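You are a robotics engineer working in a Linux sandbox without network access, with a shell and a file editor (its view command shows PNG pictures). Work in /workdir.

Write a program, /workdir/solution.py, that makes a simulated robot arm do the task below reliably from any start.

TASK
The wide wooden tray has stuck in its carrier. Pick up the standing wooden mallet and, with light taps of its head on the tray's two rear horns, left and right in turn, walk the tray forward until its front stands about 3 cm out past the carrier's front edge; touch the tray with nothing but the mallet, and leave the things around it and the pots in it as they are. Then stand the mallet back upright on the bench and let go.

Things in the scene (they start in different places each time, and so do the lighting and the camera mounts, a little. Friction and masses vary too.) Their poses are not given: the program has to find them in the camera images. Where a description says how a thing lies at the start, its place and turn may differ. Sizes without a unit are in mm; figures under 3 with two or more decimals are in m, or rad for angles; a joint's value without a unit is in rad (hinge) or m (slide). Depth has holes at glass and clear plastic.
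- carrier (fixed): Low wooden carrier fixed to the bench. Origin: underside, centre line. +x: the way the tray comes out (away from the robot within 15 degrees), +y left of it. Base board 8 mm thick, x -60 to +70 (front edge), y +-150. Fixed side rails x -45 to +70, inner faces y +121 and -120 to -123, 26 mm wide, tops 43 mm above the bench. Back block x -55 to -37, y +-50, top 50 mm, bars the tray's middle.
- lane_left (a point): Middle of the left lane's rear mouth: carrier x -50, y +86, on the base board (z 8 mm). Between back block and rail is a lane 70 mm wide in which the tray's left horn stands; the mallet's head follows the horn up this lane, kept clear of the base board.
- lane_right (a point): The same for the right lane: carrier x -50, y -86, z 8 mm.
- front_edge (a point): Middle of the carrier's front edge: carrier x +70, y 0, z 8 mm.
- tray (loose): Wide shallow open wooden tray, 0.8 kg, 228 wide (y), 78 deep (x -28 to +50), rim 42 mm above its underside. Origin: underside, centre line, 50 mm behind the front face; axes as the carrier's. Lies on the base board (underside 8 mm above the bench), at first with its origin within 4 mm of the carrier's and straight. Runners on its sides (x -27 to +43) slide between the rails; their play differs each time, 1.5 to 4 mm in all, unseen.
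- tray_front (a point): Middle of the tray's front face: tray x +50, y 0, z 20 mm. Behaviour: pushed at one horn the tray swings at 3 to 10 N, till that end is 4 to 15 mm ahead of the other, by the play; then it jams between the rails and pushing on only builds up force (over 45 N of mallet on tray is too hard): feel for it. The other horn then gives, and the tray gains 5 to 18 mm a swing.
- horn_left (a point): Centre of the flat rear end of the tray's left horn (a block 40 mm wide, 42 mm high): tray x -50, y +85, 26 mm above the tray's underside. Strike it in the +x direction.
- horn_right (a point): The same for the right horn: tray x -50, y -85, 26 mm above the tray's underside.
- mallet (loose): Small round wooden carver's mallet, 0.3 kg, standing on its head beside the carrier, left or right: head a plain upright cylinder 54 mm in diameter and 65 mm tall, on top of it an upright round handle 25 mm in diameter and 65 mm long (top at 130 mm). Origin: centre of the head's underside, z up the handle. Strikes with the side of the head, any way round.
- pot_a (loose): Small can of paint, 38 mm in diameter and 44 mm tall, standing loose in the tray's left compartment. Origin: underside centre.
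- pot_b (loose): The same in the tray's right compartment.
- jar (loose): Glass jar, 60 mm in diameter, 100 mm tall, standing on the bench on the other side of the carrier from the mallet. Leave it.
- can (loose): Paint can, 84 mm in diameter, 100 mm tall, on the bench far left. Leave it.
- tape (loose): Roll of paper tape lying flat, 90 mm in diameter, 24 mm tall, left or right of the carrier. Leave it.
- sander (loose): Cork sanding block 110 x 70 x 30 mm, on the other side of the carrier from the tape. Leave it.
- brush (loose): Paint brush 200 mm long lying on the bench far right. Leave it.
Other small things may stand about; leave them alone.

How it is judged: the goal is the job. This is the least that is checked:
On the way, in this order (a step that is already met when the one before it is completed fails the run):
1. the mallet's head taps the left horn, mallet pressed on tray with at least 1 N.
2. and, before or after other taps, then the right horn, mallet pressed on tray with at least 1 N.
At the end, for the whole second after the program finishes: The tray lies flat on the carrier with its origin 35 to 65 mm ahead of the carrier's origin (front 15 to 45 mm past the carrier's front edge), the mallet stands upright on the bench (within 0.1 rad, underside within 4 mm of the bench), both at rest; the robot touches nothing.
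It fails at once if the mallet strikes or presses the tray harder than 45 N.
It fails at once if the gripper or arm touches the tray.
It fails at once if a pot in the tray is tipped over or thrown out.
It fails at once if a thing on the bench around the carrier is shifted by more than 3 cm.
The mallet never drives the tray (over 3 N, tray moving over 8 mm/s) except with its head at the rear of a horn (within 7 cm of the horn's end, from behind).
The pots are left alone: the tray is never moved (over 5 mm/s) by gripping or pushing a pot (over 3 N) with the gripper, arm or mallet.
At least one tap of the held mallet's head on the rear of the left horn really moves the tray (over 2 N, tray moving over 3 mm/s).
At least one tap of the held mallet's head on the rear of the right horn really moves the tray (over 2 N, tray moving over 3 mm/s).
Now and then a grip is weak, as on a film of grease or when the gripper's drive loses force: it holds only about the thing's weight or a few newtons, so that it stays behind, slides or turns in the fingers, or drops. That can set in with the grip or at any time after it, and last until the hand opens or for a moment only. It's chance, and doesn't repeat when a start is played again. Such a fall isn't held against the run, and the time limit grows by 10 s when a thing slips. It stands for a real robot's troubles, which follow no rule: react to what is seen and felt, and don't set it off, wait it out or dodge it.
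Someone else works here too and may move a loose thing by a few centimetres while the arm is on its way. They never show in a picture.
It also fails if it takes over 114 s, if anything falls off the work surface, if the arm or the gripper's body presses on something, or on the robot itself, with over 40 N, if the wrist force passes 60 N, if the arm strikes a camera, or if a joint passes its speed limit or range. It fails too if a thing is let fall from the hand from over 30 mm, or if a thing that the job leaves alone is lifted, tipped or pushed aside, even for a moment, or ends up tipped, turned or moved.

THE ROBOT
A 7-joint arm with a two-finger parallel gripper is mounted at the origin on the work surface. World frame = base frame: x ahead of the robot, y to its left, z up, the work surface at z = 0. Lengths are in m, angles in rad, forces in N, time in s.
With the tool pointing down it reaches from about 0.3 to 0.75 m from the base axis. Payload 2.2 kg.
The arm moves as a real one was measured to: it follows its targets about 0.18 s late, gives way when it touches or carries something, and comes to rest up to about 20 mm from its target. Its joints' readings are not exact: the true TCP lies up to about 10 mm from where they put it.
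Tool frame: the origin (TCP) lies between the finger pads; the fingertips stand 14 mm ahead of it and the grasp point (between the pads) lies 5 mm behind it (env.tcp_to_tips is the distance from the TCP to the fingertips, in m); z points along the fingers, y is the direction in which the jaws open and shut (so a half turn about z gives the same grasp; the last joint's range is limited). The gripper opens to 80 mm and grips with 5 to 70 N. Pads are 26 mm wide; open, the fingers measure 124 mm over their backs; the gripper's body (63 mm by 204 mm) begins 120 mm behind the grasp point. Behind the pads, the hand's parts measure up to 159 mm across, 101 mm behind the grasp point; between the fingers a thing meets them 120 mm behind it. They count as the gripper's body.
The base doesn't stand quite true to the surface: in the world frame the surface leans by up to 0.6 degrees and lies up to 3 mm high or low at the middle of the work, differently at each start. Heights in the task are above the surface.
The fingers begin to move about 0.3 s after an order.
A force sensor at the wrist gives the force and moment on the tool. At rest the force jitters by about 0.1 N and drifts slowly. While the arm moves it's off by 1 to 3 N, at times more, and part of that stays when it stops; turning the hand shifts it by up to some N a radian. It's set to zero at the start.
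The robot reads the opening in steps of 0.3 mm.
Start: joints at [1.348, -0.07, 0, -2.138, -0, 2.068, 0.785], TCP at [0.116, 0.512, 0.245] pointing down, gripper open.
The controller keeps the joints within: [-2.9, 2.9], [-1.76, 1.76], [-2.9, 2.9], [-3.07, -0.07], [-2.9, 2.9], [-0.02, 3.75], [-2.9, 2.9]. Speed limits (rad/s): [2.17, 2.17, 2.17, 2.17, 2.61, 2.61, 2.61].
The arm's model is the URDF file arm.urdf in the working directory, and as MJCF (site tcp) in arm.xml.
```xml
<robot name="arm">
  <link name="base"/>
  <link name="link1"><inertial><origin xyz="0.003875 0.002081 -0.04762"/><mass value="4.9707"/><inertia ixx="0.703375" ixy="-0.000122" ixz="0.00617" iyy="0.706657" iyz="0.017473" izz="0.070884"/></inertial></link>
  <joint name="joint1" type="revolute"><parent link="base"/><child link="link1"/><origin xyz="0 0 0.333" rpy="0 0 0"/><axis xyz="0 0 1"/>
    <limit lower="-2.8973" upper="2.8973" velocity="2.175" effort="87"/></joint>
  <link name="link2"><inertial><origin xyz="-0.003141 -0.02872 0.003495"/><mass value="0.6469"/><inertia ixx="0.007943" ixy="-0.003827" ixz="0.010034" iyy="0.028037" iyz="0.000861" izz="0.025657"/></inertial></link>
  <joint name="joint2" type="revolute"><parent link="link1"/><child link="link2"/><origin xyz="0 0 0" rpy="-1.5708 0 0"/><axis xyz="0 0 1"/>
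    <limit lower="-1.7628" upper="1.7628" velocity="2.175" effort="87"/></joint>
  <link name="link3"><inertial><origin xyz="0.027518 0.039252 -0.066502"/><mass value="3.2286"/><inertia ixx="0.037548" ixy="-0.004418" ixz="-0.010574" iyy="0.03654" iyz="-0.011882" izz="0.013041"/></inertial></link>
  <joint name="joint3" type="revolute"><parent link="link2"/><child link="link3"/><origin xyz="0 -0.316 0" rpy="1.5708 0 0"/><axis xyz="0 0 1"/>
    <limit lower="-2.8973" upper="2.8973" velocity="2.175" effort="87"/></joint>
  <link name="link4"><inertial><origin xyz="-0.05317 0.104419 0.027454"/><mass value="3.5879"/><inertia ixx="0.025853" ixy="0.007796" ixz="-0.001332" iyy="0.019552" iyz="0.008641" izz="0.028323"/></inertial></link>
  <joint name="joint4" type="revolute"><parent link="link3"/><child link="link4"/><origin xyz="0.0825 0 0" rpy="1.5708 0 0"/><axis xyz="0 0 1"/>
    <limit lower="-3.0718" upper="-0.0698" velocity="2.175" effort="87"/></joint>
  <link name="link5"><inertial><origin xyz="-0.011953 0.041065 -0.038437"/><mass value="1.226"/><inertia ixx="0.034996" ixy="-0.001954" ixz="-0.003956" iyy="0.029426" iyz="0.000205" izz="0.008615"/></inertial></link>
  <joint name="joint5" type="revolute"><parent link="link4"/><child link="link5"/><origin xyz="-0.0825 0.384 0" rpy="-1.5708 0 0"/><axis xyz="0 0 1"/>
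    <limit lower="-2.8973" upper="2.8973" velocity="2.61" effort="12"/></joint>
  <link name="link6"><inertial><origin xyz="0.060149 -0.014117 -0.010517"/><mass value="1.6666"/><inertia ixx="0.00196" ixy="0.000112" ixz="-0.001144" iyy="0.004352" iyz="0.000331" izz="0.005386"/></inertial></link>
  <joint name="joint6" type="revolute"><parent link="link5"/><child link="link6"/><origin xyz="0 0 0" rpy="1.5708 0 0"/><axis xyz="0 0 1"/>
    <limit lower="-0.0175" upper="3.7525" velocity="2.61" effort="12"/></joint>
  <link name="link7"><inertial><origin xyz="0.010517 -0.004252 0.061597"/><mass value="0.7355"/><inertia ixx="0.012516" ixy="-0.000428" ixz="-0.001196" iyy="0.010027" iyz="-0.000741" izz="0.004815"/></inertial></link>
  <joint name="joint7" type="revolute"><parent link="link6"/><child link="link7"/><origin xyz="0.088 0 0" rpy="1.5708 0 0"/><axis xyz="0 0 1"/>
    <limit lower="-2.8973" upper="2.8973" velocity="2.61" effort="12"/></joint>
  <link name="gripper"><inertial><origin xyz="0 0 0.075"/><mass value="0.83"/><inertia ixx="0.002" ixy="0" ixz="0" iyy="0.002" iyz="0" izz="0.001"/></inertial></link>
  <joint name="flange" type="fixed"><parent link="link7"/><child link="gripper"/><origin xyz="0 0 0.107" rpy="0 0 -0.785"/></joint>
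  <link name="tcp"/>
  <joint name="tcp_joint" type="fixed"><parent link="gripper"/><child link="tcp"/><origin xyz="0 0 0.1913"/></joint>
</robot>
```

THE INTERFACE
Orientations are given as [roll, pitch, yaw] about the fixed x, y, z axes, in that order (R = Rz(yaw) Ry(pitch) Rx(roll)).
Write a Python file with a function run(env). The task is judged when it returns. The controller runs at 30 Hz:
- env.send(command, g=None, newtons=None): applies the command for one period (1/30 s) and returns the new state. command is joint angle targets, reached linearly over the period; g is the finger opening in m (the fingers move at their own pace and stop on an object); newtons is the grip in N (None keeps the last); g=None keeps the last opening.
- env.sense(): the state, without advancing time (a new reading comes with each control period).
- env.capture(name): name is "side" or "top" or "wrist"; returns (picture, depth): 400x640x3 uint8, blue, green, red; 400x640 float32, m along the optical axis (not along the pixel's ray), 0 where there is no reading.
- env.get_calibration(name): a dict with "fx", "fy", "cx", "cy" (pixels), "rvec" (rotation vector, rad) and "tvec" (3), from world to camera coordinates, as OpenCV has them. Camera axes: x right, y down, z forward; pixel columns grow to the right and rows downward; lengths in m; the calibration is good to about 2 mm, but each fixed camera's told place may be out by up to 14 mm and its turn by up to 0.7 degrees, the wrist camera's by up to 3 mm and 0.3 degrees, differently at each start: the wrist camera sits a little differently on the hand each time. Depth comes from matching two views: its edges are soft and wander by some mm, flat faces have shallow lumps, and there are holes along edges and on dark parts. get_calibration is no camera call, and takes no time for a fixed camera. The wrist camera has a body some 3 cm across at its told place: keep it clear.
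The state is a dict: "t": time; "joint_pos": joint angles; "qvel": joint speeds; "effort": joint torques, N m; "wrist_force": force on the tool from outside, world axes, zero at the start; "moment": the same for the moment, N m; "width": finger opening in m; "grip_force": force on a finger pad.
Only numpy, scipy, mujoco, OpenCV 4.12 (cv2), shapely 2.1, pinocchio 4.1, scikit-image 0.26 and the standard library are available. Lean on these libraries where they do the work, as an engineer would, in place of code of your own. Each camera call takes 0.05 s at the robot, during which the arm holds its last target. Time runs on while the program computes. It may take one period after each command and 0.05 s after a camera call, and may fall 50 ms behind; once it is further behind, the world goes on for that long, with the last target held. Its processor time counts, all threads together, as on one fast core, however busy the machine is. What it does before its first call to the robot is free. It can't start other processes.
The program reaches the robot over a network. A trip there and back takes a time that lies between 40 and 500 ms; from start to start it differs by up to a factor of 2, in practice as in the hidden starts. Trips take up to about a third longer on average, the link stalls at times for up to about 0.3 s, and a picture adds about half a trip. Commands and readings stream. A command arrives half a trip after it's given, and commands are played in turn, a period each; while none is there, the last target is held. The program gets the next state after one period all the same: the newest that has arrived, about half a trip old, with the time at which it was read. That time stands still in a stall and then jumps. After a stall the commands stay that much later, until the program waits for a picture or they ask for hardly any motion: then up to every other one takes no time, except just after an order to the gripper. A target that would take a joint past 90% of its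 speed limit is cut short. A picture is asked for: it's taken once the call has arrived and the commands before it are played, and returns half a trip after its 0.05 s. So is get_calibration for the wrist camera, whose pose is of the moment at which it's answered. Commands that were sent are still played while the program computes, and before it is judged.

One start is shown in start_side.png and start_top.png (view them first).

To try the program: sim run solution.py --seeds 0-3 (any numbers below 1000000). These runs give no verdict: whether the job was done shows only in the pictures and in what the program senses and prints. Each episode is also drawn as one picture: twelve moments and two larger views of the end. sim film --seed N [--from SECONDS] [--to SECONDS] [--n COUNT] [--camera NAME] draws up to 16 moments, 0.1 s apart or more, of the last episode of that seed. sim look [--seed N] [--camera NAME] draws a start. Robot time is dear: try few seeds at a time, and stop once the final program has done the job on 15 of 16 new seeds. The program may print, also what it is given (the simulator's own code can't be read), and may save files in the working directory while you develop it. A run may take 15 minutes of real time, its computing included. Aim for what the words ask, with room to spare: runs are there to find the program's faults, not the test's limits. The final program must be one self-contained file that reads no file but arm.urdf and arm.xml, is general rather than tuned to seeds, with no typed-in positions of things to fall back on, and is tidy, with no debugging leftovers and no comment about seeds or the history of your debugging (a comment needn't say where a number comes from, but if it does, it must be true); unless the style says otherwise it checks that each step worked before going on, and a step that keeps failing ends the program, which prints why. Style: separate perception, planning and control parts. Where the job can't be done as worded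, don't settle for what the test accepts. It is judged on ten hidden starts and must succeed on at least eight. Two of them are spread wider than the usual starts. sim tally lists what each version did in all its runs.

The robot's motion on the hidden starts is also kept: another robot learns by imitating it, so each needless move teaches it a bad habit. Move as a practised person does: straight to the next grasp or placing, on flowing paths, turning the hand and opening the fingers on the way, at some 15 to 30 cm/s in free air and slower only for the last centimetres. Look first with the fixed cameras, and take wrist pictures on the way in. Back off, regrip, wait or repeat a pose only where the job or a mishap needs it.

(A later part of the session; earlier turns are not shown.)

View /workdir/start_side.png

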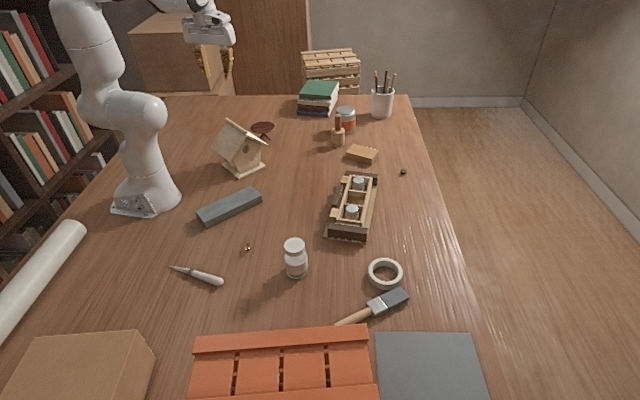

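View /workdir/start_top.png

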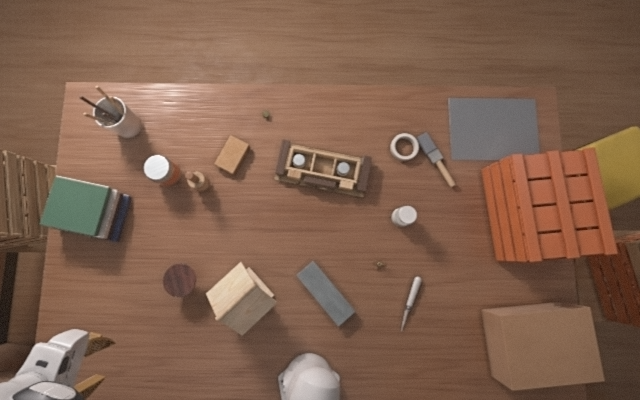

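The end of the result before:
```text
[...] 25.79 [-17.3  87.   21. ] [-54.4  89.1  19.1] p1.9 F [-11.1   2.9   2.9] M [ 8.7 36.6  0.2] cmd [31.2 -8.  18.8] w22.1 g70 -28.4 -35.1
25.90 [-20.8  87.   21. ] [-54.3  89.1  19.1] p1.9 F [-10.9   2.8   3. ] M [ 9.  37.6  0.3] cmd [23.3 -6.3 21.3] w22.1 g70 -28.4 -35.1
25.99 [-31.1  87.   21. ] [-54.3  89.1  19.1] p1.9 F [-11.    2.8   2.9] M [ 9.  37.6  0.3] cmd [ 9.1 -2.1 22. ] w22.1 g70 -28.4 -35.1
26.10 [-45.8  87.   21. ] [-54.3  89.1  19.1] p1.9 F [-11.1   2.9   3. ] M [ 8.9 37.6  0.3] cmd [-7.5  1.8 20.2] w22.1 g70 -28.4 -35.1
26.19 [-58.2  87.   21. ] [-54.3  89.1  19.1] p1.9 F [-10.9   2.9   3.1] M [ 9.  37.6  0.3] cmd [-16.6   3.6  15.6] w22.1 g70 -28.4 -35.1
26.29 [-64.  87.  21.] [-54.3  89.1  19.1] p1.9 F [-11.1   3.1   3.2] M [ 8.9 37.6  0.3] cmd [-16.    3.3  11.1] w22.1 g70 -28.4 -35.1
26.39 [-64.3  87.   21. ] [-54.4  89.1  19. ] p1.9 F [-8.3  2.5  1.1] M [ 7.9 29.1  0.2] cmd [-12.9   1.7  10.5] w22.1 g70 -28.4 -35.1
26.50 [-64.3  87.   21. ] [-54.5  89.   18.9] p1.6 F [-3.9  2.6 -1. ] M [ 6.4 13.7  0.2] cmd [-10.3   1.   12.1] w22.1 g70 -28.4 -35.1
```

```bash
cd /workdir; cat > dev/ed.py <<'E'
class Ed:
    def __init__(e): e.s=open('solution.py').read()
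    def between(e,a,b,new):
        i=e.s.index(a);j=e.s.index(b,i) if b else len(e.s);e.s=e.s[:i]+new+e.s[j:]
    def rep(e,a,b):
        assert e.s.count(a)==1,a
        e.s=e.s.replace(a,b)
    def save(e): open('solution.py','w').write(e.s)
E
PYTHONPATH=dev python - <<'E'
from ed import Ed
e=Ed()
e.between("        other = self.horns[-side]\n","    def ease_off",'''        other = self.horns[-side]
        at_goal = GOAL_X + HORN_X + min(GOAL_X + HORN_X - other, MAX_SKEW / 2)
        far_enough = min(other + MAX_SKEW + 0.006, at_goal - 0.005)
        aim = path[-1, 0] + HEAD_RADIUS
        recent = deque([-np.inf], 4)
        for period in range(round(3.5 * RATE)):
            horn = self.horns[side]
            if lane_of(self.actual()[:3, 3]) == side:
                recent.append(horn)
                if self.resistance() > JAM_FORCE and horn - recent[0] < 0.001:
                    return True
                if horn > far_enough:
                    return False
            # The readings come late, so the force is bounded by how far the aim may lead the horn.
            lead = ARM_GIVE * min(PUSH_LIMITS[0] + 4 * period / RATE, PUSH_LIMITS[1])
            aim = min(aim + (TAP_SPEED if aim < at_goal else CREEP_SPEED) / RATE, horn + lead)
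            self.arm.brace(max(aim - horn, 0) / ARM_GIVE * self.carrier[:3, 0], (0.02 - GRIP_HEIGHT) * UP)
            self.step(pose(lane_point(side, aim - HEAD_RADIUS)))
        return False

''')
e.between("ARM_GIVE, HAND_GIVE","MAX_TAPS",'''ARM_GIVE = 0.003                       # m/N by which the head lags its aim when it pushes
HAND_GIVE = 0.0003                     # m/N of give that the joints' readings do not show
JAM_FORCE, PUSH_LIMITS = 10.0, (14.0, 20.0)
''')
e.rep("TRAVEL_SPEED, CARRY_SPEED, LANE_SPEED, TAP_SPEED, LANDING_SPEED = 0.30, 0.24, 0.15, 0.06, 0.04","TRAVEL_SPEED, CARRY_SPEED, LANE_SPEED = 0.30, 0.24, 0.15\nTAP_SPEED, LANDING_SPEED, CREEP_SPEED = 0.07, 0.04, 0.02")
e.rep("view[2] = max(view[2], ","view[2] = max(CARRY_HEIGHT, ")
e.save()
s=open('dev/logtail.py').read()
s=s.replace("h, c = H(j), j.carrier.copy(); call(); d","""h, c = H(j), j.carrier.copy()
        try: call()
        except Slip as e:
            if e.mallet is not None: d = HAND_ON_MALLET @ inv(j.arm.measured()) @ j.carrier @ e.mallet; print(' SLIP', d[:3, 3] * 1e3, np.degrees(d[:2, 2]), 'at', e.mallet[:3, 3] * 1e3, j.arm.state['width'], j.arm.state['grip_force'])
            raise
        d""")
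open('dev/logtail.py','w').write(s)
E
cat solution.py dev/logtail.py > dev/r.py; sim run dev/r.py --seeds 0,3,4
```

```text
seed 0: ran (29.59 s, 0.77 s of it while the program computed)
  peaks (forces smoothed over 0.04 s; joint_speed as a share of its limit): {'wrist_N': 12.41, 'joint_speed': 0.41}
  printed:
    data/log_20435_eb3e.pkl
    carrier [522.  50.] -15 reg [-10.8  -9.5] mallet [-31.2 240.1] moved [3.4 3.7 0.3] turn 0.0
     7.2 look held [-1.3  3.5  0.4] 0.2 carrier [-0. -0.] 0.0 felt [-50. -50.] seen [-50. -50.] head [-28.5 248.2  26.5]
    7.6 s: the grip has weakened
     SLIP [-1.6  3.3 -4.5] [ 0.3 -0.2] at [-64.6 224.6  20.7] 0.019908 69.99899054018897
    8.6 s: the mallet has slipped in the fingers
     12.8 look held [-1.5  3.3 -0.1] 0.2 carrier [-0.  0.] -0.0 felt [-50. -50.] seen [-50. -50.] head [-65.5 225.   26.2]
     14.8 look held [-1.3  3.5  0. ] 0.2 carrier [0.3 5.1] 1.0 felt [-50. -50.] seen [-47.5 -46.3] head [-107.1   79.6   25.9]
     16.6 tap 1 True [-37.9 -45.4] z 19.0 26.0 |y| (85.0, 86.0)
     21.0 tap -1 False [-12.8   3.2] z 20.0 23.0 |y| (84.0, 89.0)
     22.7 look held [-1.9  3.3  0. ] 0.5 carrier [-0.7 -1.8] -0.8 felt [-12.8   3.2] seen [-4.7 10.5] head [-33.  -86.9  21.8]
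    Done in 2 taps: the tray stands 33 mm out
seed 3: ran (33.7 s, 0.61 s of it while the program computed)
  peaks (forces smoothed over 0.04 s; joint_speed as a share of its limit): {'wrist_N': 15.58, 'joint_speed': 0.37}; upsets: ['mallet was moved 25 mm at 4.1 s']
  printed:
    data/log_20435_1c21.pkl
    carrier [ 570. -130.] 1 reg [-4.1  3.9] mallet [-208.  -150.6] moved [-5.8 19.5  0.3] turn 0.0
     8.5 look held [-1.6 -1.5  0.6] 0.4 carrier [ 0. -0.] -0.0 felt [-50. -50.] seen [-50. -50.] head [-216.3 -131.1   27.6]
     11.0 look held [-1.4 -1.4  0.6] 0.4 carrier [8.1 0.3] 0.6 felt [-50. -50.] seen [-52.7 -52.5] head [-112.6   89.5   21.9]
     12.8 tap 1 True [-43.  -51.6] z 19.0 22.0 |y| (87.0, 87.0)
     15.7 tap -1 True [-40.4 -31.5] z 19.0 21.0 |y| (85.0, 87.0)
     19.1 tap 1 True [-19. -29.] z 19.0 21.0 |y| (85.0, 88.0)
     23.4 tap -1 True [-16.  -1.] z 19.0 22.0 |y| (85.0, 88.0)
     26.1 tap 1 False [-7.8  5.1] z 19.0 21.0 |y| (86.0, 89.0)
     27.4 look held [-2.2 -1.6  0.6] 0.5 carrier [ 0.8 -0.6] 0.2 felt [-7.8  5.1] seen [-2.5  4.6] head [-45.9  88.3  20.4]
    Done in 5 taps: the tray stands 31 mm out
seed 4: ran (28.07 s, 0.57 s of it while the program computed)
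  peaks (forces smoothed over 0.04 s; joint_speed as a share of its limit): {'wrist_N': 17.64, 'joint_speed': 0.29}
  printed:
    data/log_20435_e14c.pkl
    carrier [562. -54.] -12 reg [ 6.2 -9.5] mallet [-227.7  475. ] moved [0.5 2.5 0.5] turn 0.0
     5.6 look held [-2.   3.4  1.5] 0.5 carrier [0. 0.] 0.0 felt [-50. -50.] seen [-50. -50.] head [-228.3  480.9   27. ]
     8.4 look held [-2.1  3.6  1.6] 0.5 carrier [3.6 4.6] 0.1 felt [-50. -50.] seen [-48.5 -49.5] head [-111.9   81.1   26.9]
     9.9 tap 1 True [-38.5 -48.5] z 19.0 27.0 |y| (87.0, 88.0)
     12.7 tap -1 True [-35.7 -26. ] z 19.0 22.0 |y| (86.0, 88.0)
     15.9 tap 1 True [-12.7 -23.7] z 19.0 22.0 |y| (86.0, 88.0)
     19.8 tap -1 True [-9.9  0.6] z 19.0 23.0 |y| (85.0, 89.0)
     21.1 look held [-1.7  3.7  1.5] 0.7 carrier [-1.1 -2.8] -0.5 felt [-9.9  0.6] seen [-10.1   5.3] head [-35.6 -85.   21.4]
    Done in 4 taps: the tray stands 28 mm out
seed 0 drawn, picture: /workdir/pics/film_16_0.png
seed 3 drawn, picture: /workdir/pics/film_16_3.png
seed 4 drawn, picture: /workdir/pics/film_16_4.png
3 run
```

```bash
cd /workdir; python dev/tr.py data/log_20435_eb3e.pkl 7 8.7 2|cut -c1-170; echo; python dev/tr.py data/log_20435_eb3e.pkl 17.5 22 4; echo; python dev/tr.py data/log_20435_1c21.pkl 19 24 4
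```

View /workdir/pics/film_16_0.png

```text
7.35 [-30.5 246.6  26.5] [-28.5 248.2  26.5] p0.0 F [0.3 0.1 0.3] M [-0.2  0.2 -0. ] cmd [-4.5 -0.9 12.1] w22.1 g70 -50.0 -50.0
7.42 [-34.6 244.4  26.5] [-28.5 248.2  26.5] p0.0 F [-0.  -0.3 -0.1] M [-0.7  0.1  0. ] cmd [-12.5  -2.1  14.9] w22.1 g70 -50.0 -50.0
7.48 [-41.2 240.6  26.4] [-28.5 248.2  26.5] p0.0 F [ 0.3 -0.2  0. ] M [-0.6  0.1 -0. ] cmd [-24.   -4.8  16.9] w22.1 g70 -50.0 -50.0
7.55 [-50.1 234.8  26.4] [-28.5 248.2  26.5] p0.0 F [ 0.1 -0.1  0.2] M [-0.2  0.2  0.1] cmd [-36.9  -9.5  17.5] w22.1 g70 -50.0 -50.0
7.62 [-61.  226.5  26.4] [-28.5 248.2  26.5] p0.0 F [ 0.2 -0.1  0.3] M [-0.2 -0.  -0. ] cmd [-51.9 -16.5  17.9] w21.5 g33 -50.0 -50.0
7.67 [-61.  226.5  26.4] [-28.5 248.2  26.5] p0.0 F [ 0.3 -0.2  1. ] M [-0.4 -0.1 -0. ] cmd [-48.1 -16.2   9.4] w21.8 g27 -50.0 -50.0
7.74 [-61.  226.5  26.4] [-28.6 248.1  26.4] p0.0 F [-0.1 -0.2 -0.1] M [-0.7  0.9  0. ] cmd [-33.2 -10.6   2.1] w19.9 g70 -50.0 -50.0
7.81 [-61.  226.5  26.4] [-28.7 248.   26.3] p0.0 F [ 0.4 -0.1 -0.3] M [-0.2  0.1  0. ] cmd [-32.1  -9.7   6.4] w19.9 g70 -50.0 -50.0

17.57 [-94.   -6.6  21. ] [-48.6  86.1  22.8] p-1.2 F [ 0.3  0.7 -0.6] M [-1.  -0.4 -0. ] cmd [-67.8 -83.5   8.9] w20.2 g70 -18.8 -34.8
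17.72 [-94.  -38.9  21. ] [-62.4  85.8  23.2] p-0.9 F [-1.1  1.2  0.1] M [ 0.   0.2 -0.1] cmd [ -59.6 -118.2    8.7] w20.2 g70 -18.8 -34.8
17.85 [-91.4 -68.4  21. ] [-77.8  84.3  22.2] p-0.6 F [ 0.5  2.2 -0.5] M [ 1.8  0.9 -0. ] cmd [ -46.  -146.7    8.2] w20.2 g70 -18.8 -34.8
17.98 [-81.9 -84.   21. ] [-91.5  71.1  21. ] p-0.4 F [-1.3  2.7  0.8] M [2.2 1.2 0.1] cmd [ -14.  -146.4    2. ] w20.2 g70 -18.8 -34.8
18.12 [-70. -87.  21.] [-96.5  39.5  20.6] p-0.2 F [ 0.   0.5 -0.4] M [-0.   0.5 -0. ] cmd [   7.5 -119.8    5.2] w20.2 g70 -18.8 -34.8
18.24 [-60.7 -87.   21. ] [-96.    7.1  20.8] p-0.1 F [-1.3 -2.1 -1.1] M [-1.   0.1 -0. ] cmd [ 20.2 -92.7   8.1] w20.2 g70 -18.8 -34.8
18.38 [-51.4 -87.   21. ] [-96.5 -25.5  21. ] p-0.1 F [1.4 0.  1.7] M [-0.6  0.3 -0.1] cmd [ 38.4 -63.1   8.4] w20.2 g70 -18.8 -34.8
18.52 [-42. -87.  21.] [-97.  -54.8  21.2] p-0.0 F [-1.9 -1.2 -0.2] M [-2.   2.3  0.1] cmd [ 53.2 -35.8  10.4] w20.2 g70 -18.8 -34.8
18.65 [-32.7 -87.   21. ] [-91.5 -80.7  21.1] p-0.0 F [-1.4 -1.1 -0.8] M [-2.9  2.1  0. ] cmd [ 58.4 -17.3  12.6] w20.2 g70 -18.8 -34.8
18.78 [-23.4 -87.   21. ] [-79.3 -89.   20.7] p0.2 F [ 0.6 -0.6  1. ] M [-1.6 -0.2 -0.1] cmd [ 54.4 -12.2  14.7] w20.2 g70 -18.8 -34.8
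18.92 [-17.4 -87.   21. ] [-66.5 -87.6  20.5] p0.2 F [1.1 0.3 0.1] M [-0.2 -0.2 -0. ] cmd [ 46.8 -12.1  18.3] w20.2 g70 -18.8 -34.8
19.05 [-14.7 -87.   21. ] [-56.5 -86.8  20.4] p0.2 F [ 0.5 -0.5 -0. ] M [-0.4 -0.1 -0. ] cmd [38.2 -9.4 18. ] w20.2 g70 -18.2 -29.4
19.18 [-12. -87.  21.] [-50.4 -87.4  20.4] p0.2 F [-2.1 -0.2  0.4] M [-0.2  5.9  0.1] cmd [36.8 -8.2 16.3] w20.2 g70 -17.7 -23.7
19.32 [ -9.4 -87.   21. ] [-44.4 -88.1  20.8] p0.1 F [-2.2 -0.4 -0.6] M [-0.2  8.1  0.1] cmd [33.8 -6.9 15. ] w20.2 g70 -17.1 -17.9
19.44 [ -6.7 -87.   21. ] [-37.  -88.4  22.4] p-0.2 F [-2.4  0.5 -0.4] M [ 0.4 11.   0.1] cmd [30.7 -5.8 12.6] w20.2 g70 -16.4 -10.6
19.57 [ -4. -87.  21.] [-33.8 -88.6  22.9] p-0.2 F [-4.8  1.4  0.2] M [ 4.3 20.3  0.4] cmd [32.1 -5.9 12.1] w20.2 g70 -16.1 -8.0
19.72 [ -1.4 -87.   21. ] [-33.8 -88.6  22.9] p-0.2 F [-5.1  1.3  1. ] M [ 3.8 20.2  0.4] cmd [34.6 -6.5 12.4] w20.2 g70 -16.1 -8.0
19.82 [  1.3 -87.   21. ] [-33.7 -88.6  22.8] p-0.2 F [-6.3  1.5  2.1] M [ 4.5 23.7  0.5] cmd [36.8 -7.2 12.9] w20.2 g70 -16.1 -8.0
19.97 [  4. -87.  21.] [-33.5 -88.6  22.7] p-0.1 F [-6.8  1.1  2.4] M [ 4.5 26.   0.5] cmd [38.8 -7.7 13.6] w20.2 g70 -16.1 -8.0
20.11 [  6.6 -87.   21. ] [-33.3 -88.5  22.2] p0.2 F [-6.8  0.6  2.1] M [ 3.2 26.7  0.4] cmd [40.1 -8.3 14.5] w20.2 g70 -16.1 -8.0
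20.24 [  9.3 -87.   21. ] [-31.8 -88.4  21.8] p0.4 F [-7.7  0.7  2.1] M [ 2.9 27.   0.4] cmd [40.1 -8.5 15.5] w20.2 g70 -16.0 -6.7
20.37 [ 12. -87.  21.] [-29.2 -88.3  21.2] p0.6 F [-7.8  0.3  2.6] M [ 3.1 27.7  0.6] cmd [40.  -8.6 16.1] w20.2 g70 -15.7 -4.1
20.51 [ 14.6 -87.   21. ] [-26.8 -88.2  20.7] p0.6 F [-7.9  0.9  2.1] M [ 3.6 29.2  0.5] cmd [40.4 -8.8 16.6] w20.2 g70 -15.5 -1.7
20.64 [ 17.3 -87.   21. ] [-25.3 -88.2  20.6] p0.6 F [-8.   0.7  1.9] M [ 3.8 30.1  0.6] cmd [41.7 -9.1 16.7] w20.2 g70 -15.3 -0.3
20.78 [ 20. -87.  21.] [-24.2 -88.2  20.7] p0.6 F [-8.9  1.   2. ] M [ 4.1 31.2  0.5] cmd [42.9 -9.4 16.9] w20.2 g70 -15.2 0.7
20.92 [ 22.6 -87.   21. ] [-22.7 -88.3  20.7] p0.6 F [-9.5  1.2  1.7] M [ 4.3 32.7  0.5] cmd [44.  -9.7 17.1] w20.2 g70 -14.1 1.9
21.05 [ 24.2 -87.   21. ] [-21.3 -88.3  20.7] p0.6 F [-9.7  1.3  2.4] M [ 4.8 34.2  0.7] cmd [44.1 -9.5 17.7] w20.2 g70 -12.8 3.2
21.18 [ 15.3 -87.   21. ] [-20.3 -88.4  20.8] p0.7 F [-10.2   1.3   2.9] M [ 5.2 36.2  0.7] cmd [22.7 -3.  21.9] w20.2 g70 -12.8 3.2
21.29 [ -3.3 -87.   21. ] [-19.3 -88.4  21. ] p0.8 F [-10.4   2.1   2.9] M [ 5.7 38.   0.7] cmd [ 1.2  2.8 19. ] w20.2 g70 -12.8 3.2
21.44 [-22. -87.  21.] [-18.4 -88.5  21.1] p1.0 F [-11.4   2.    3.7] M [ 6.2 40.1  0.7] cmd [-14.7   6.7  14.2] w20.2 g70 -12.8 3.2
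21.58 [-30.9 -87.   21. ] [-17.5 -88.6  21.2] p1.0 F [-11.9   2.2   3.2] M [ 6.6 42.1  0.8] cmd [-18.    7.8   9. ] w20.2 g70 -12.8 3.2
21.71 [-31.3 -87.   21. ] [-16.6 -88.6  21.4] p1.1 F [-11.1   1.7   2.9] M [ 5.9 40.   0.7] cmd [-16.    6.    9.1] w20.2 g70 -12.8 3.2
21.83 [-31.3 -87.   21. ] [-16.9 -88.7  21.2] p0.9 F [-5.2  1.3  0.5] M [ 3.5 22.7  0.4] cmd [-13.8   5.8  10.1] w20.2 g70 -12.8 3.2

19.09 [ 3.2 87.  21. ] [-45.   87.6  21.3] p1.1 F [-11.2  -0.3   3.5] M [-1.3 38.8  0.3] cmd [46.8  2.6 17.3] w22.1 g70 -19.0 -29.0
19.23 [-6. 87. 21.] [-45.   87.6  21.4] p1.6 F [-12.4  -0.3   3.6] M [-0.6 41.9  0.3] cmd [24.8  1.5 21.9] w22.1 g70 -19.0 -29.0
19.36 [-25.1  87.   21. ] [-44.9  87.6  21.4] p1.7 F [-13.1  -0.2   4.6] M [ 0.1 44.7  0.4] cmd [ 2.5 -0.2 19.1] w22.1 g70 -19.0 -29.0
19.49 [-45.  87.  21.] [-44.8  87.6  21.5] p1.8 F [-13.7  -0.1   4.7] M [-0.  47.   0.4] cmd [-14.1  -1.1  14.8] w22.1 g70 -19.0 -29.0
19.62 [-64.8  85.5  21. ] [-44.7  87.6  21.6] p1.9 F [-14.3  -0.1   4.5] M [-0.4 49.6  0.4] cmd [-33.2  -3.9  13.5] w22.1 g70 -19.0 -29.0
19.76 [-83.   75.3  21. ] [-44.7  87.6  21.6] p1.9 F [-11.1  -0.3   3.7] M [-0.5 41.1  0.4] cmd [-49.2 -17.7  11.8] w22.1 g70 -19.0 -29.0
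19.89 [-93.   56.7  21. ] [-45.2  87.7  21.1] p1.4 F [-4.1  0.2  0.1] M [ 0.4 16.   0.2] cmd [-51.6 -37.5   8.3] w22.1 g70 -19.0 -29.0
20.01 [-94.   28.3  21. ] [-45.4  87.7  20.5] p-0.2 F [0.3 0.5 0.2] M [-0.4 -0.6  0.1] cmd [-39.  -69.2   3.8] w22.1 g70 -19.0 -29.0
20.16 [-94.   -3.6  21. ] [-50.3  87.5  21.1] p-0.8 F [ 0.5  0.  -0.4] M [-0.1 -0.9 -0. ] cmd [-30.5 -99.1   6.8] w22.1 g70 -18.8 -29.0
20.29 [-94.  -35.4  21. ] [-64.1  86.1  20.6] p-0.6 F [-0.1  1.8 -0.8] M [ 1.3 -0.1  0. ] cmd [ -13.2 -126.9    8.1] w22.1 g70 -18.8 -29.0
20.43 [-91.7 -62.3  21. ] [-82.7  77.6  19.7] p-0.2 F [-1.3 -0.1 -0.2] M [1.1 2.1 0.1] cmd [   8.4 -139.9    9.1] w22.1 g70 -18.8 -29.0
20.56 [-79.8 -79.5  21. ] [-97.2  57.8  19.2] p0.1 F [1.5 0.8 0.5] M [ 1.  -1.9 -0.1] cmd [  34.4 -133.     7.2] w22.1 g70 -18.8 -29.0
20.68 [-62.2 -86.6  21. ] [-100.4   30.6   19.4] p0.4 F [-1.3 -0.8 -0. ] M [0.3 0.7 0.1] cmd [  53.3 -111.1    9. ] w22.1 g70 -18.8 -29.0
20.82 [-51.4 -87.   21. ] [-98.4  -4.4  20.2] p0.6 F [ 0.1 -0.7  0.2] M [-0.9 -0.5  0. ] cmd [ 55.3 -72.5  13.4] w22.1 g70 -18.8 -29.0
20.96 [-42. -87.  21.] [-97.5 -34.5  20.3] p0.6 F [ 0.6 -0.2  0.7] M [-1.5 -0.1  0. ] cmd [ 62.9 -41.9  11.4] w22.1 g70 -18.8 -29.0
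21.09 [-32.7 -87.   21. ] [-96.2 -62.1  19.9] p0.7 F [-1.5 -1.9 -0.3] M [-2.9  1.6  0.1] cmd [ 68.2 -16.1  12.9] w22.1 g70 -18.8 -29.0
21.23 [-23.4 -87.   21. ] [-87.  -78.8  19.7] p0.9 F [-0.5 -0.4  0.1] M [-2.4  1.1  0.1] cmd [63.9 -1.4 14.3] w22.1 g70 -18.8 -29.0
21.36 [-17.4 -87.   21. ] [-68.3 -86.5  19.8] p0.8 F [ 0.4  0.1 -0.2] M [-2.  -1.8 -0.1] cmd [48.8  3.8 16.9] w22.1 g70 -18.8 -29.0
21.49 [-14.7 -87.   21. ] [-53.6 -86.2  19.7] p0.6 F [-0.8  0.3  0.7] M [-2.5  5.6  0. ] cmd [37.3  1.9 17.3] w22.1 g70 -18.5 -26.3
21.62 [-12. -87.  21.] [-48.1 -85.2  19. ] p0.6 F [-1.5 -0.4  0.2] M [-2.3  5.7 -0. ] cmd [35.6  1.6 16.7] w22.1 g70 -18.0 -21.4
21.76 [ -9.4 -87.   21. ] [-41.3 -86.2  19.3] p0.4 F [-1.4 -0.4  0.1] M [-2.7  7.2  0.1] cmd [31.9  2.2 15.7] w22.1 g70 -17.3 -14.7
21.89 [ -6.7 -87.   21. ] [-34.7 -86.9  20.3] p0.0 F [-4.7 -1.5  0.9] M [-6.3 20.4 -0.3] cmd [28.8  2.1 14.1] w22.1 g70 -16.7 -8.2
22.02 [ -4. -87.  21.] [-32.8 -86.8  20.4] p0.1 F [-5.5 -0.6  0.4] M [-3.1 19.9  0.1] cmd [31.4  2.1 13.9] w22.1 g70 -16.5 -6.8
22.16 [ -1.4 -87.   21. ] [-32.8 -86.8  20.4] p0.1 F [-5.5 -0.8  0.4] M [-3.2 20.   0.1] cmd [33.9  2.3 14.3] w22.1 g70 -16.5 -6.8
22.29 [  1.3 -87.   21. ] [-32.8 -86.8  20.4] p0.1 F [-6.2 -0.9  0.9] M [-3.4 21.9  0.2] cmd [36.2  2.5 14.7] w22.1 g70 -16.5 -6.8
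22.43 [  4. -87.  21.] [-32.8 -86.8  20.5] p0.2 F [-7.  -1.1  1.2] M [-4.6 24.5  0.1] cmd [38.3  2.8 15. ] w22.1 g70 -16.5 -6.8
22.57 [  6.6 -87.   21. ] [-32.7 -86.7  20.6] p0.6 F [-8.  -1.2  2.2] M [-5.3 28.1  0.2] cmd [39.8  3.3 15.2] w22.1 g70 -16.5 -6.8
22.69 [  9.3 -87.   21. ] [-32.4 -86.7  20.8] p1.0 F [-8.9 -1.4  3.1] M [-5.  31.4  0.4] cmd [41.4  3.7 15.5] w22.1 g70 -16.5 -6.8
22.82 [ 12. -87.  21.] [-31.8 -86.8  20.9] p1.2 F [-9.4 -1.4  2.5] M [-5.4 32.8  0.5] cmd [42.9  4.  15.8] w22.1 g70 -16.5 -6.8
22.96 [ 14.6 -87.   21. ] [-30.7 -86.8  20.9] p1.2 F [-9.2 -1.5  2.6] M [-5.9 33.   0.4] cmd [44.   4.2 16.2] w22.1 g70 -16.4 -5.8
23.09 [ 17.3 -87.   21. ] [-29.  -86.9  20.9] p1.1 F [-9.4 -1.4  2. ] M [-6.2 34.   0.4] cmd [45.   4.3 16.4] w22.1 g70 -16.3 -4.2
23.23 [ 20. -87.  21.] [-27.4 -87.   20.9] p1.0 F [-9.6 -1.3  2.4] M [-6.2 35.7  0.4] cmd [46.1  4.5 16.5] w22.1 g70 -16.1 -2.7
23.37 [ 22.6 -87.   21. ] [-26.1 -87.   20.9] p1.0 F [-10.1  -1.9   2.5] M [-6.5 37.5  0.4] cmd [47.3  4.6 16.7] w22.1 g70 -16.0 -1.6
23.49 [ 19.8 -87.   21. ] [-24.9 -87.1  20.9] p0.9 F [-10.8  -1.7   2.2] M [-6.9 38.9  0.4] cmd [35.7  4.8 20.6] w22.1 g70 -15.9 -0.5
23.62 [  4.3 -87.   21. ] [-23.7 -87.1  20.9] p0.9 F [-10.9  -1.6   2.1] M [-7.2 40.5  0.4] cmd [12.4  3.3 20.8] w22.1 g70 -15.6 0.4
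23.76 [-15.7 -87.   21. ] [-22.6 -87.1  21.1] p0.9 F [-11.7  -1.6   2.5] M [-7.6 42.3  0.5] cmd [-7.7  3.1 16.4] w22.1 g70 -14.6 1.4
23.89 [-35.8 -87.   21. ] [-21.6 -87.2  21.2] p1.0 F [-12.2  -1.4   3.1] M [-8.  44.4  0.6] cmd [-26.5   2.1  14.2] w22.1 g70 -13.8 2.2
```

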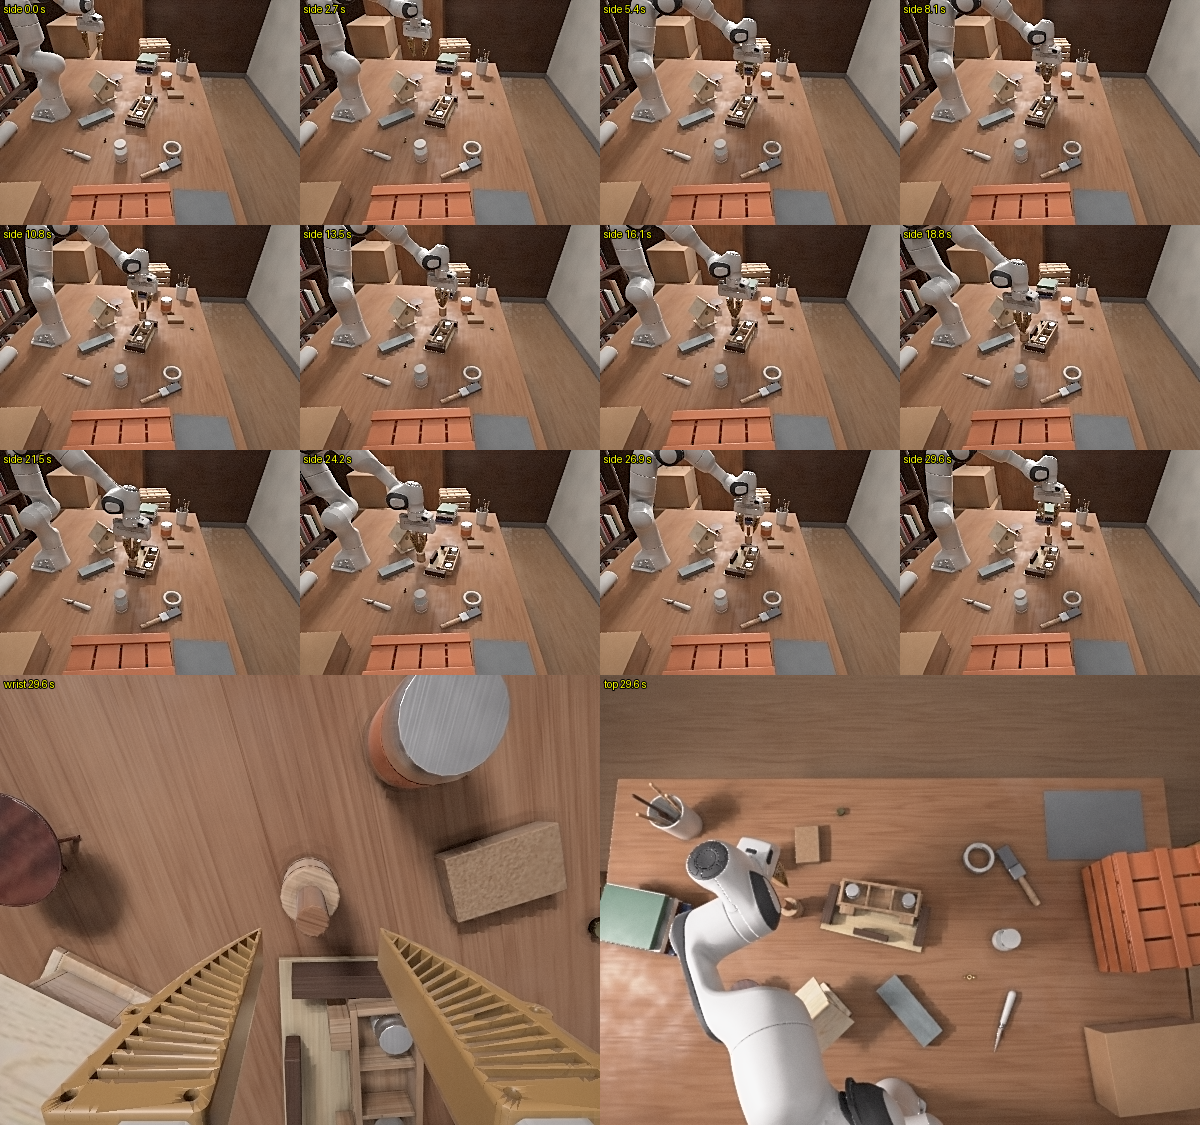

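```bash
cd /workdir; PYTHONPATH=dev python - <<'E'
from ed import Ed
e=Ed()
e.between("        recent = deque([-np.inf], 4)","    def ease_off",'''        horns, forces = [], []
        jammed = False
        for period in range(round(4 * RATE)):
            horn = self.horns[side]
            if lane_of(self.actual()[:3, 3]) == side and self.arm.fresh:
                horns.append(horn)
                forces.append(self.resistance())
                swing = swing_force(horns, forces)
                threshold = STUCK_FORCE if swing is None else min(max(swing, self.swing) + JAM_RISE, STUCK_FORCE)
                jammed = len(horns) > 4 and horn - horns[-4] < 0.001 and forces[-1] > threshold
                if jammed or horn > far_enough:
                    self.swing = max(swing or self.swing, LIGHTEST_SWING)
                    break
            # The readings come late, so the force is bounded by how far the aim may lead the horn.
            lead = ARM_GIVE * min(self.swing + 2 * JAM_RISE + 5 * max(period / RATE - 0.5, 0), HARDEST_PUSH)
            aim = min(aim + (TAP_SPEED if aim < at_goal else CREEP_SPEED) / RATE, horn + lead)
            self.arm.brace(max(aim - horn, 0) / ARM_GIVE * self.carrier[:3, 0], (0.02 - GRIP_HEIGHT) * UP)
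            self.step(pose(lane_point(side, aim - HEAD_RADIUS)))
        return jammed

''')
e.rep("JAM_FORCE, PUSH_LIMITS = 10.0, (14.0, 20.0)\n","""LIGHTEST_SWING = 2.5                   # N
JAM_RISE = 3.0                         # N above the swing's force, with the horn at a stand: the tray has jammed
STUCK_FORCE, HARDEST_PUSH = 14.0, 20.0
""")
e.rep("class Job:",'''def swing_force(horns, forces):
    """The force under which a horn has made most of its way, or None if it has hardly moved."""
    steps, forces = np.diff(horns), np.array(forces[1:])
    if steps.sum() < 0.003:
        return None
    order = np.argsort(forces)
    return forces[order][np.searchsorted(np.cumsum(steps[order]), steps.sum() / 2)]


class Job:''')
e.rep("        self.side, self.taps = LEFT, 0\n","        self.side, self.taps = LEFT, 0\n        self.swing = LIGHTEST_SWING             # the force that swings the tray\n")
e.rep("0.070, 70","0.070, 50")
e.rep('abs(state["width"] - 2 * HANDLE_RADIUS) < 0.005','-0.008 < state["width"] - 2 * HANDLE_RADIUS < 0.002')
e.rep("""        self.state = self.env.send(q + steady + np.linalg.solve(stiffness, torque), **self.fingers)
        self.fingers = {}
""","""        state = self.env.send(q + steady + np.linalg.solve(stiffness, torque), **self.fingers)
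        self.state, self.fresh, self.fingers = state, state["t"] > self.state["t"], {}
""")
e.rep("        self.state = env.sense()\n        self.q","        self.state, self.fresh = env.sense(), True\n        self.q")
e.rep("""            self.side, self.taps = -self.side, self.taps + 1
""","""            self.side, self.taps = -self.side, self.taps + 1
            if gain < 0.002:
                self.swing = min(self.swing + 2, STUCK_FORCE)
""")
e.save()
s=open('dev/logtail.py').read()
s=s.replace("side, r, H(j),","side, r, H(j), 'sw %.1f' % j.swing,")
open('dev/logtail.py','w').write(s)
E
cat solution.py dev/logtail.py > dev/r.py; sim run dev/r.py --seeds 0,5,6,7
```

```text
seed 0: ran (30.52 s, 0.61 s of it while the program computed)
  peaks (forces smoothed over 0.04 s; joint_speed as a share of its limit): {'wrist_N': 11.76, 'joint_speed': 0.41}
  printed:
    data/log_20526_6c03.pkl
    carrier [522.  50.] -15 reg [-10.8  -9.5] mallet [-31.2 240.1] moved [3.4 3.7 0.3] turn 0.0
     7.2 look held [-0.9  3.5  0.4] 0.3 carrier [-0. -0.] 0.0 felt [-50. -50.] seen [-50. -50.] head [-28.1 248.2  26.5]
     9.4 look held [-1.2  3.7  0.5] 0.3 carrier [0.4 5. ] 1.1 felt [-50. -50.] seen [-47.6 -46.5] head [-106.8   80.3   25.7]
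     10.9 tap 1 True [-38.7 -45.7] sw 2.5 z 18.0 26.0 |y| (86.0, 86.0)
     13.8 tap -1 True [-35.3 -28. ] sw 2.5 z 19.0 22.0 |y| (85.0, 87.0)
     16.8 tap 1 True [-18.2 -25.6] sw 2.5 z 20.0 23.0 |y| (86.0, 88.0)
     20.2 tap -1 True [-16.4  -8. ] sw 2.5 z 20.0 22.0 |y| (84.0, 88.0)
     22.9 tap 1 False [-2.8 -0.2] sw 2.5 z 20.0 23.0 |y| (85.0, 87.0)
     24.4 look held [-1.1  3.7  0.5] 0.3 carrier [-0. -1.] 0.1 felt [-2.8 -0.2] seen [ 6.9 -3.2] head [-39.4  87.9  21.3]
    Done in 5 taps: the tray stands 32 mm out
seed 5: ran (41.98 s, 0.55 s of it while the program computed)
  peaks (forces smoothed over 0.04 s; joint_speed as a share of its limit): {'wrist_N': 11.2, 'joint_speed': 0.4}
  printed:
    data/log_20526_3a22.pkl
    carrier [554. 102.] -7 reg [ 3.4 -4.5] mallet [-57.5 222.4] moved [ 1.5  1.  -0.5] turn 0.0
     6.8 look held [-1.9  2.7 -0.1] 0.3 carrier [-0.  0.] 0.0 felt [-50. -50.] seen [-50. -50.] head [-57.  226.9  26.8]
     8.8 look held [-1.7  3.  -0. ] 0.3 carrier [2.7 5.7] 1.2 felt [-50. -50.] seen [-53.6 -54.3] head [-109.4   81.2   25.4]
     10.0 tap 1 True [-49.  -53.8] sw 2.5 z 19.0 26.0 |y| 
     12.4 tap -1 True [-47.7 -43.2] sw 2.5 z 19.0 22.0 |y| (88.0, 88.0)
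     14.7 tap 1 True [-38.3 -42.2] sw 2.5 z 19.0 23.0 |y| (85.0, 88.0)
     17.4 tap -1 True [-37.4 -32.7] sw 2.5 z 19.0 22.0 |y| (85.0, 89.0)
     19.9 tap 1 True [-27.8 -31.7] sw 2.5 z 19.0 22.0 |y| (85.0, 89.0)
     22.6 tap -1 True [-26.8 -22.2] sw 2.5 z 19.0 22.0 |y| (85.0, 89.0)
     25.5 tap 1 True [-17.2 -21.1] sw 2.5 z 19.0 22.0 |y| (85.0, 89.0)
     28.1 tap -1 True [-16. -11.] sw 2.5 z 19.0 22.0 |y| (85.0, 89.0)
     31.2 tap 1 True [ -5.4 -10. ] sw 2.5 z 19.0 22.0 |y| (85.0, 89.0)
     34.2 tap -1 False [-4.2  0.6] sw 2.5 z 20.0 22.0 |y| (85.0, 89.0)
     35.5 look held [-1.9  2.6  0. ] 0.1 carrier [ 0.9 -1.3] -0.8 felt [-4.2  0.6] seen [-7.   1.5] head [-35.8 -87.8  22.6]
    Done in 10 taps: the tray stands 27 mm out
seed 6: ran (30.77 s, 0.55 s of it while the program computed)
  peaks (forces smoothed over 0.04 s; joint_speed as a share of its limit): {'wrist_N': 11.75, 'joint_speed': 0.36}
  printed:
    data/log_20526_4c72.pkl
    carrier [486.  22.] -4 reg [ 7.7 -4.6] mallet [-63.2 344.1] moved [2.  3.3 0.2] turn 0.0
     6.6 look held [-1.9  2.9  0.3] 0.4 carrier [-0.  0.] 0.0 felt [-50. -50.] seen [-50. -50.] head [-62.3 351.2  27.2]
     9.2 look held [-1.4  2.9  0.2] 0.1 carrier [-5.5  5. ] 0.8 felt [-50. -50.] seen [-45.9 -45.2] head [-100.8   81.3   27.2]
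     10.6 tap 1 True [-36.6 -44.3] sw 2.5 z 20.0 27.0 |y| (87.0, 88.0)
     13.5 tap -1 True [-34.4 -26.1] sw 2.6 z 20.0 23.0 |y| (87.0, 88.0)
     16.5 tap 1 True [-14.9 -23.9] sw 2.5 z 20.0 23.0 |y| (86.0, 88.0)
     20.1 tap -1 True [-12.7  -3.1] sw 2.5 z 20.0 25.0 |y| (85.0, 89.0)
     22.9 tap 1 False [-2.3 -1.5] sw 2.5 z 20.0 23.0 |y| (85.0, 89.0)
     24.5 look held [-1.4  2.7  0.3] 0.2 carrier [ 0.3 -0.6] 0.1 felt [-2.3 -1.5] seen [ 7.4 -3.2] head [-39.   87.6  22.4]
    Done in 5 taps: the tray stands 32 mm out
seed 7: ran (30.74 s, 0.57 s of it while the program computed)
  peaks (forces smoothed over 0.04 s; joint_speed as a share of its limit): {'wrist_N': 13.1, 'joint_speed': 0.28}
  printed:
    data/log_20526_12fa.pkl
    carrier [502.  26.] -7 reg [ 6.9 -9. ] mallet [-156.5  330.4] moved [-0.5  3.   0.8] turn 0.0
     6.2 look held [-3.1  4.9  0.6] 0.9 carrier [ 0. -0.] 0.0 felt [-50. -50.] seen [-50. -50.] head [-158.5  337.2   28.1]
     8.6 look held [-2.6  4.8  0.7] 0.7 carrier [-3.7  9.5] -0.1 felt [-50. -50.] seen [-51.4 -51.5] head [-104.4   76.    27.9]
     10.2 tap 1 True [-41.1 -50.4] sw 2.5 z 20.0 28.0 |y| (87.0, 88.0)
     13.4 tap -1 True [-38.7 -30.5] sw 2.5 z 20.0 23.0 |y| (87.0, 88.0)
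     16.7 tap 1 True [-17.2 -28.1] sw 2.5 z 21.0 23.0 |y| (86.0, 89.0)
     20.3 tap -1 True [-14.5  -4.8] sw 2.5 z 20.0 24.0 |y| (85.0, 89.0)
     23.2 tap 1 False [-0.2 -3.2] sw 2.5 z 21.0 23.0 |y| (85.0, 89.0)
     24.7 look held [-2.5  5.3  0.6] 1.1 carrier [ 0.4 -1.6] 0.6 felt [-0.2 -3.2] seen [11.1 -4.8] head [-35.8  89.1  22.3]
    Done in 5 taps: the tray stands 33 mm out
seed 0 drawn, picture: /workdir/pics/film_20_0.png
seed 5 drawn, picture: /workdir/pics/film_20_5.png
seed 6 drawn, picture: /workdir/pics/film_20_6.png
seed 7 drawn, picture: /workdir/pics/film_20_7.png
4 run
```

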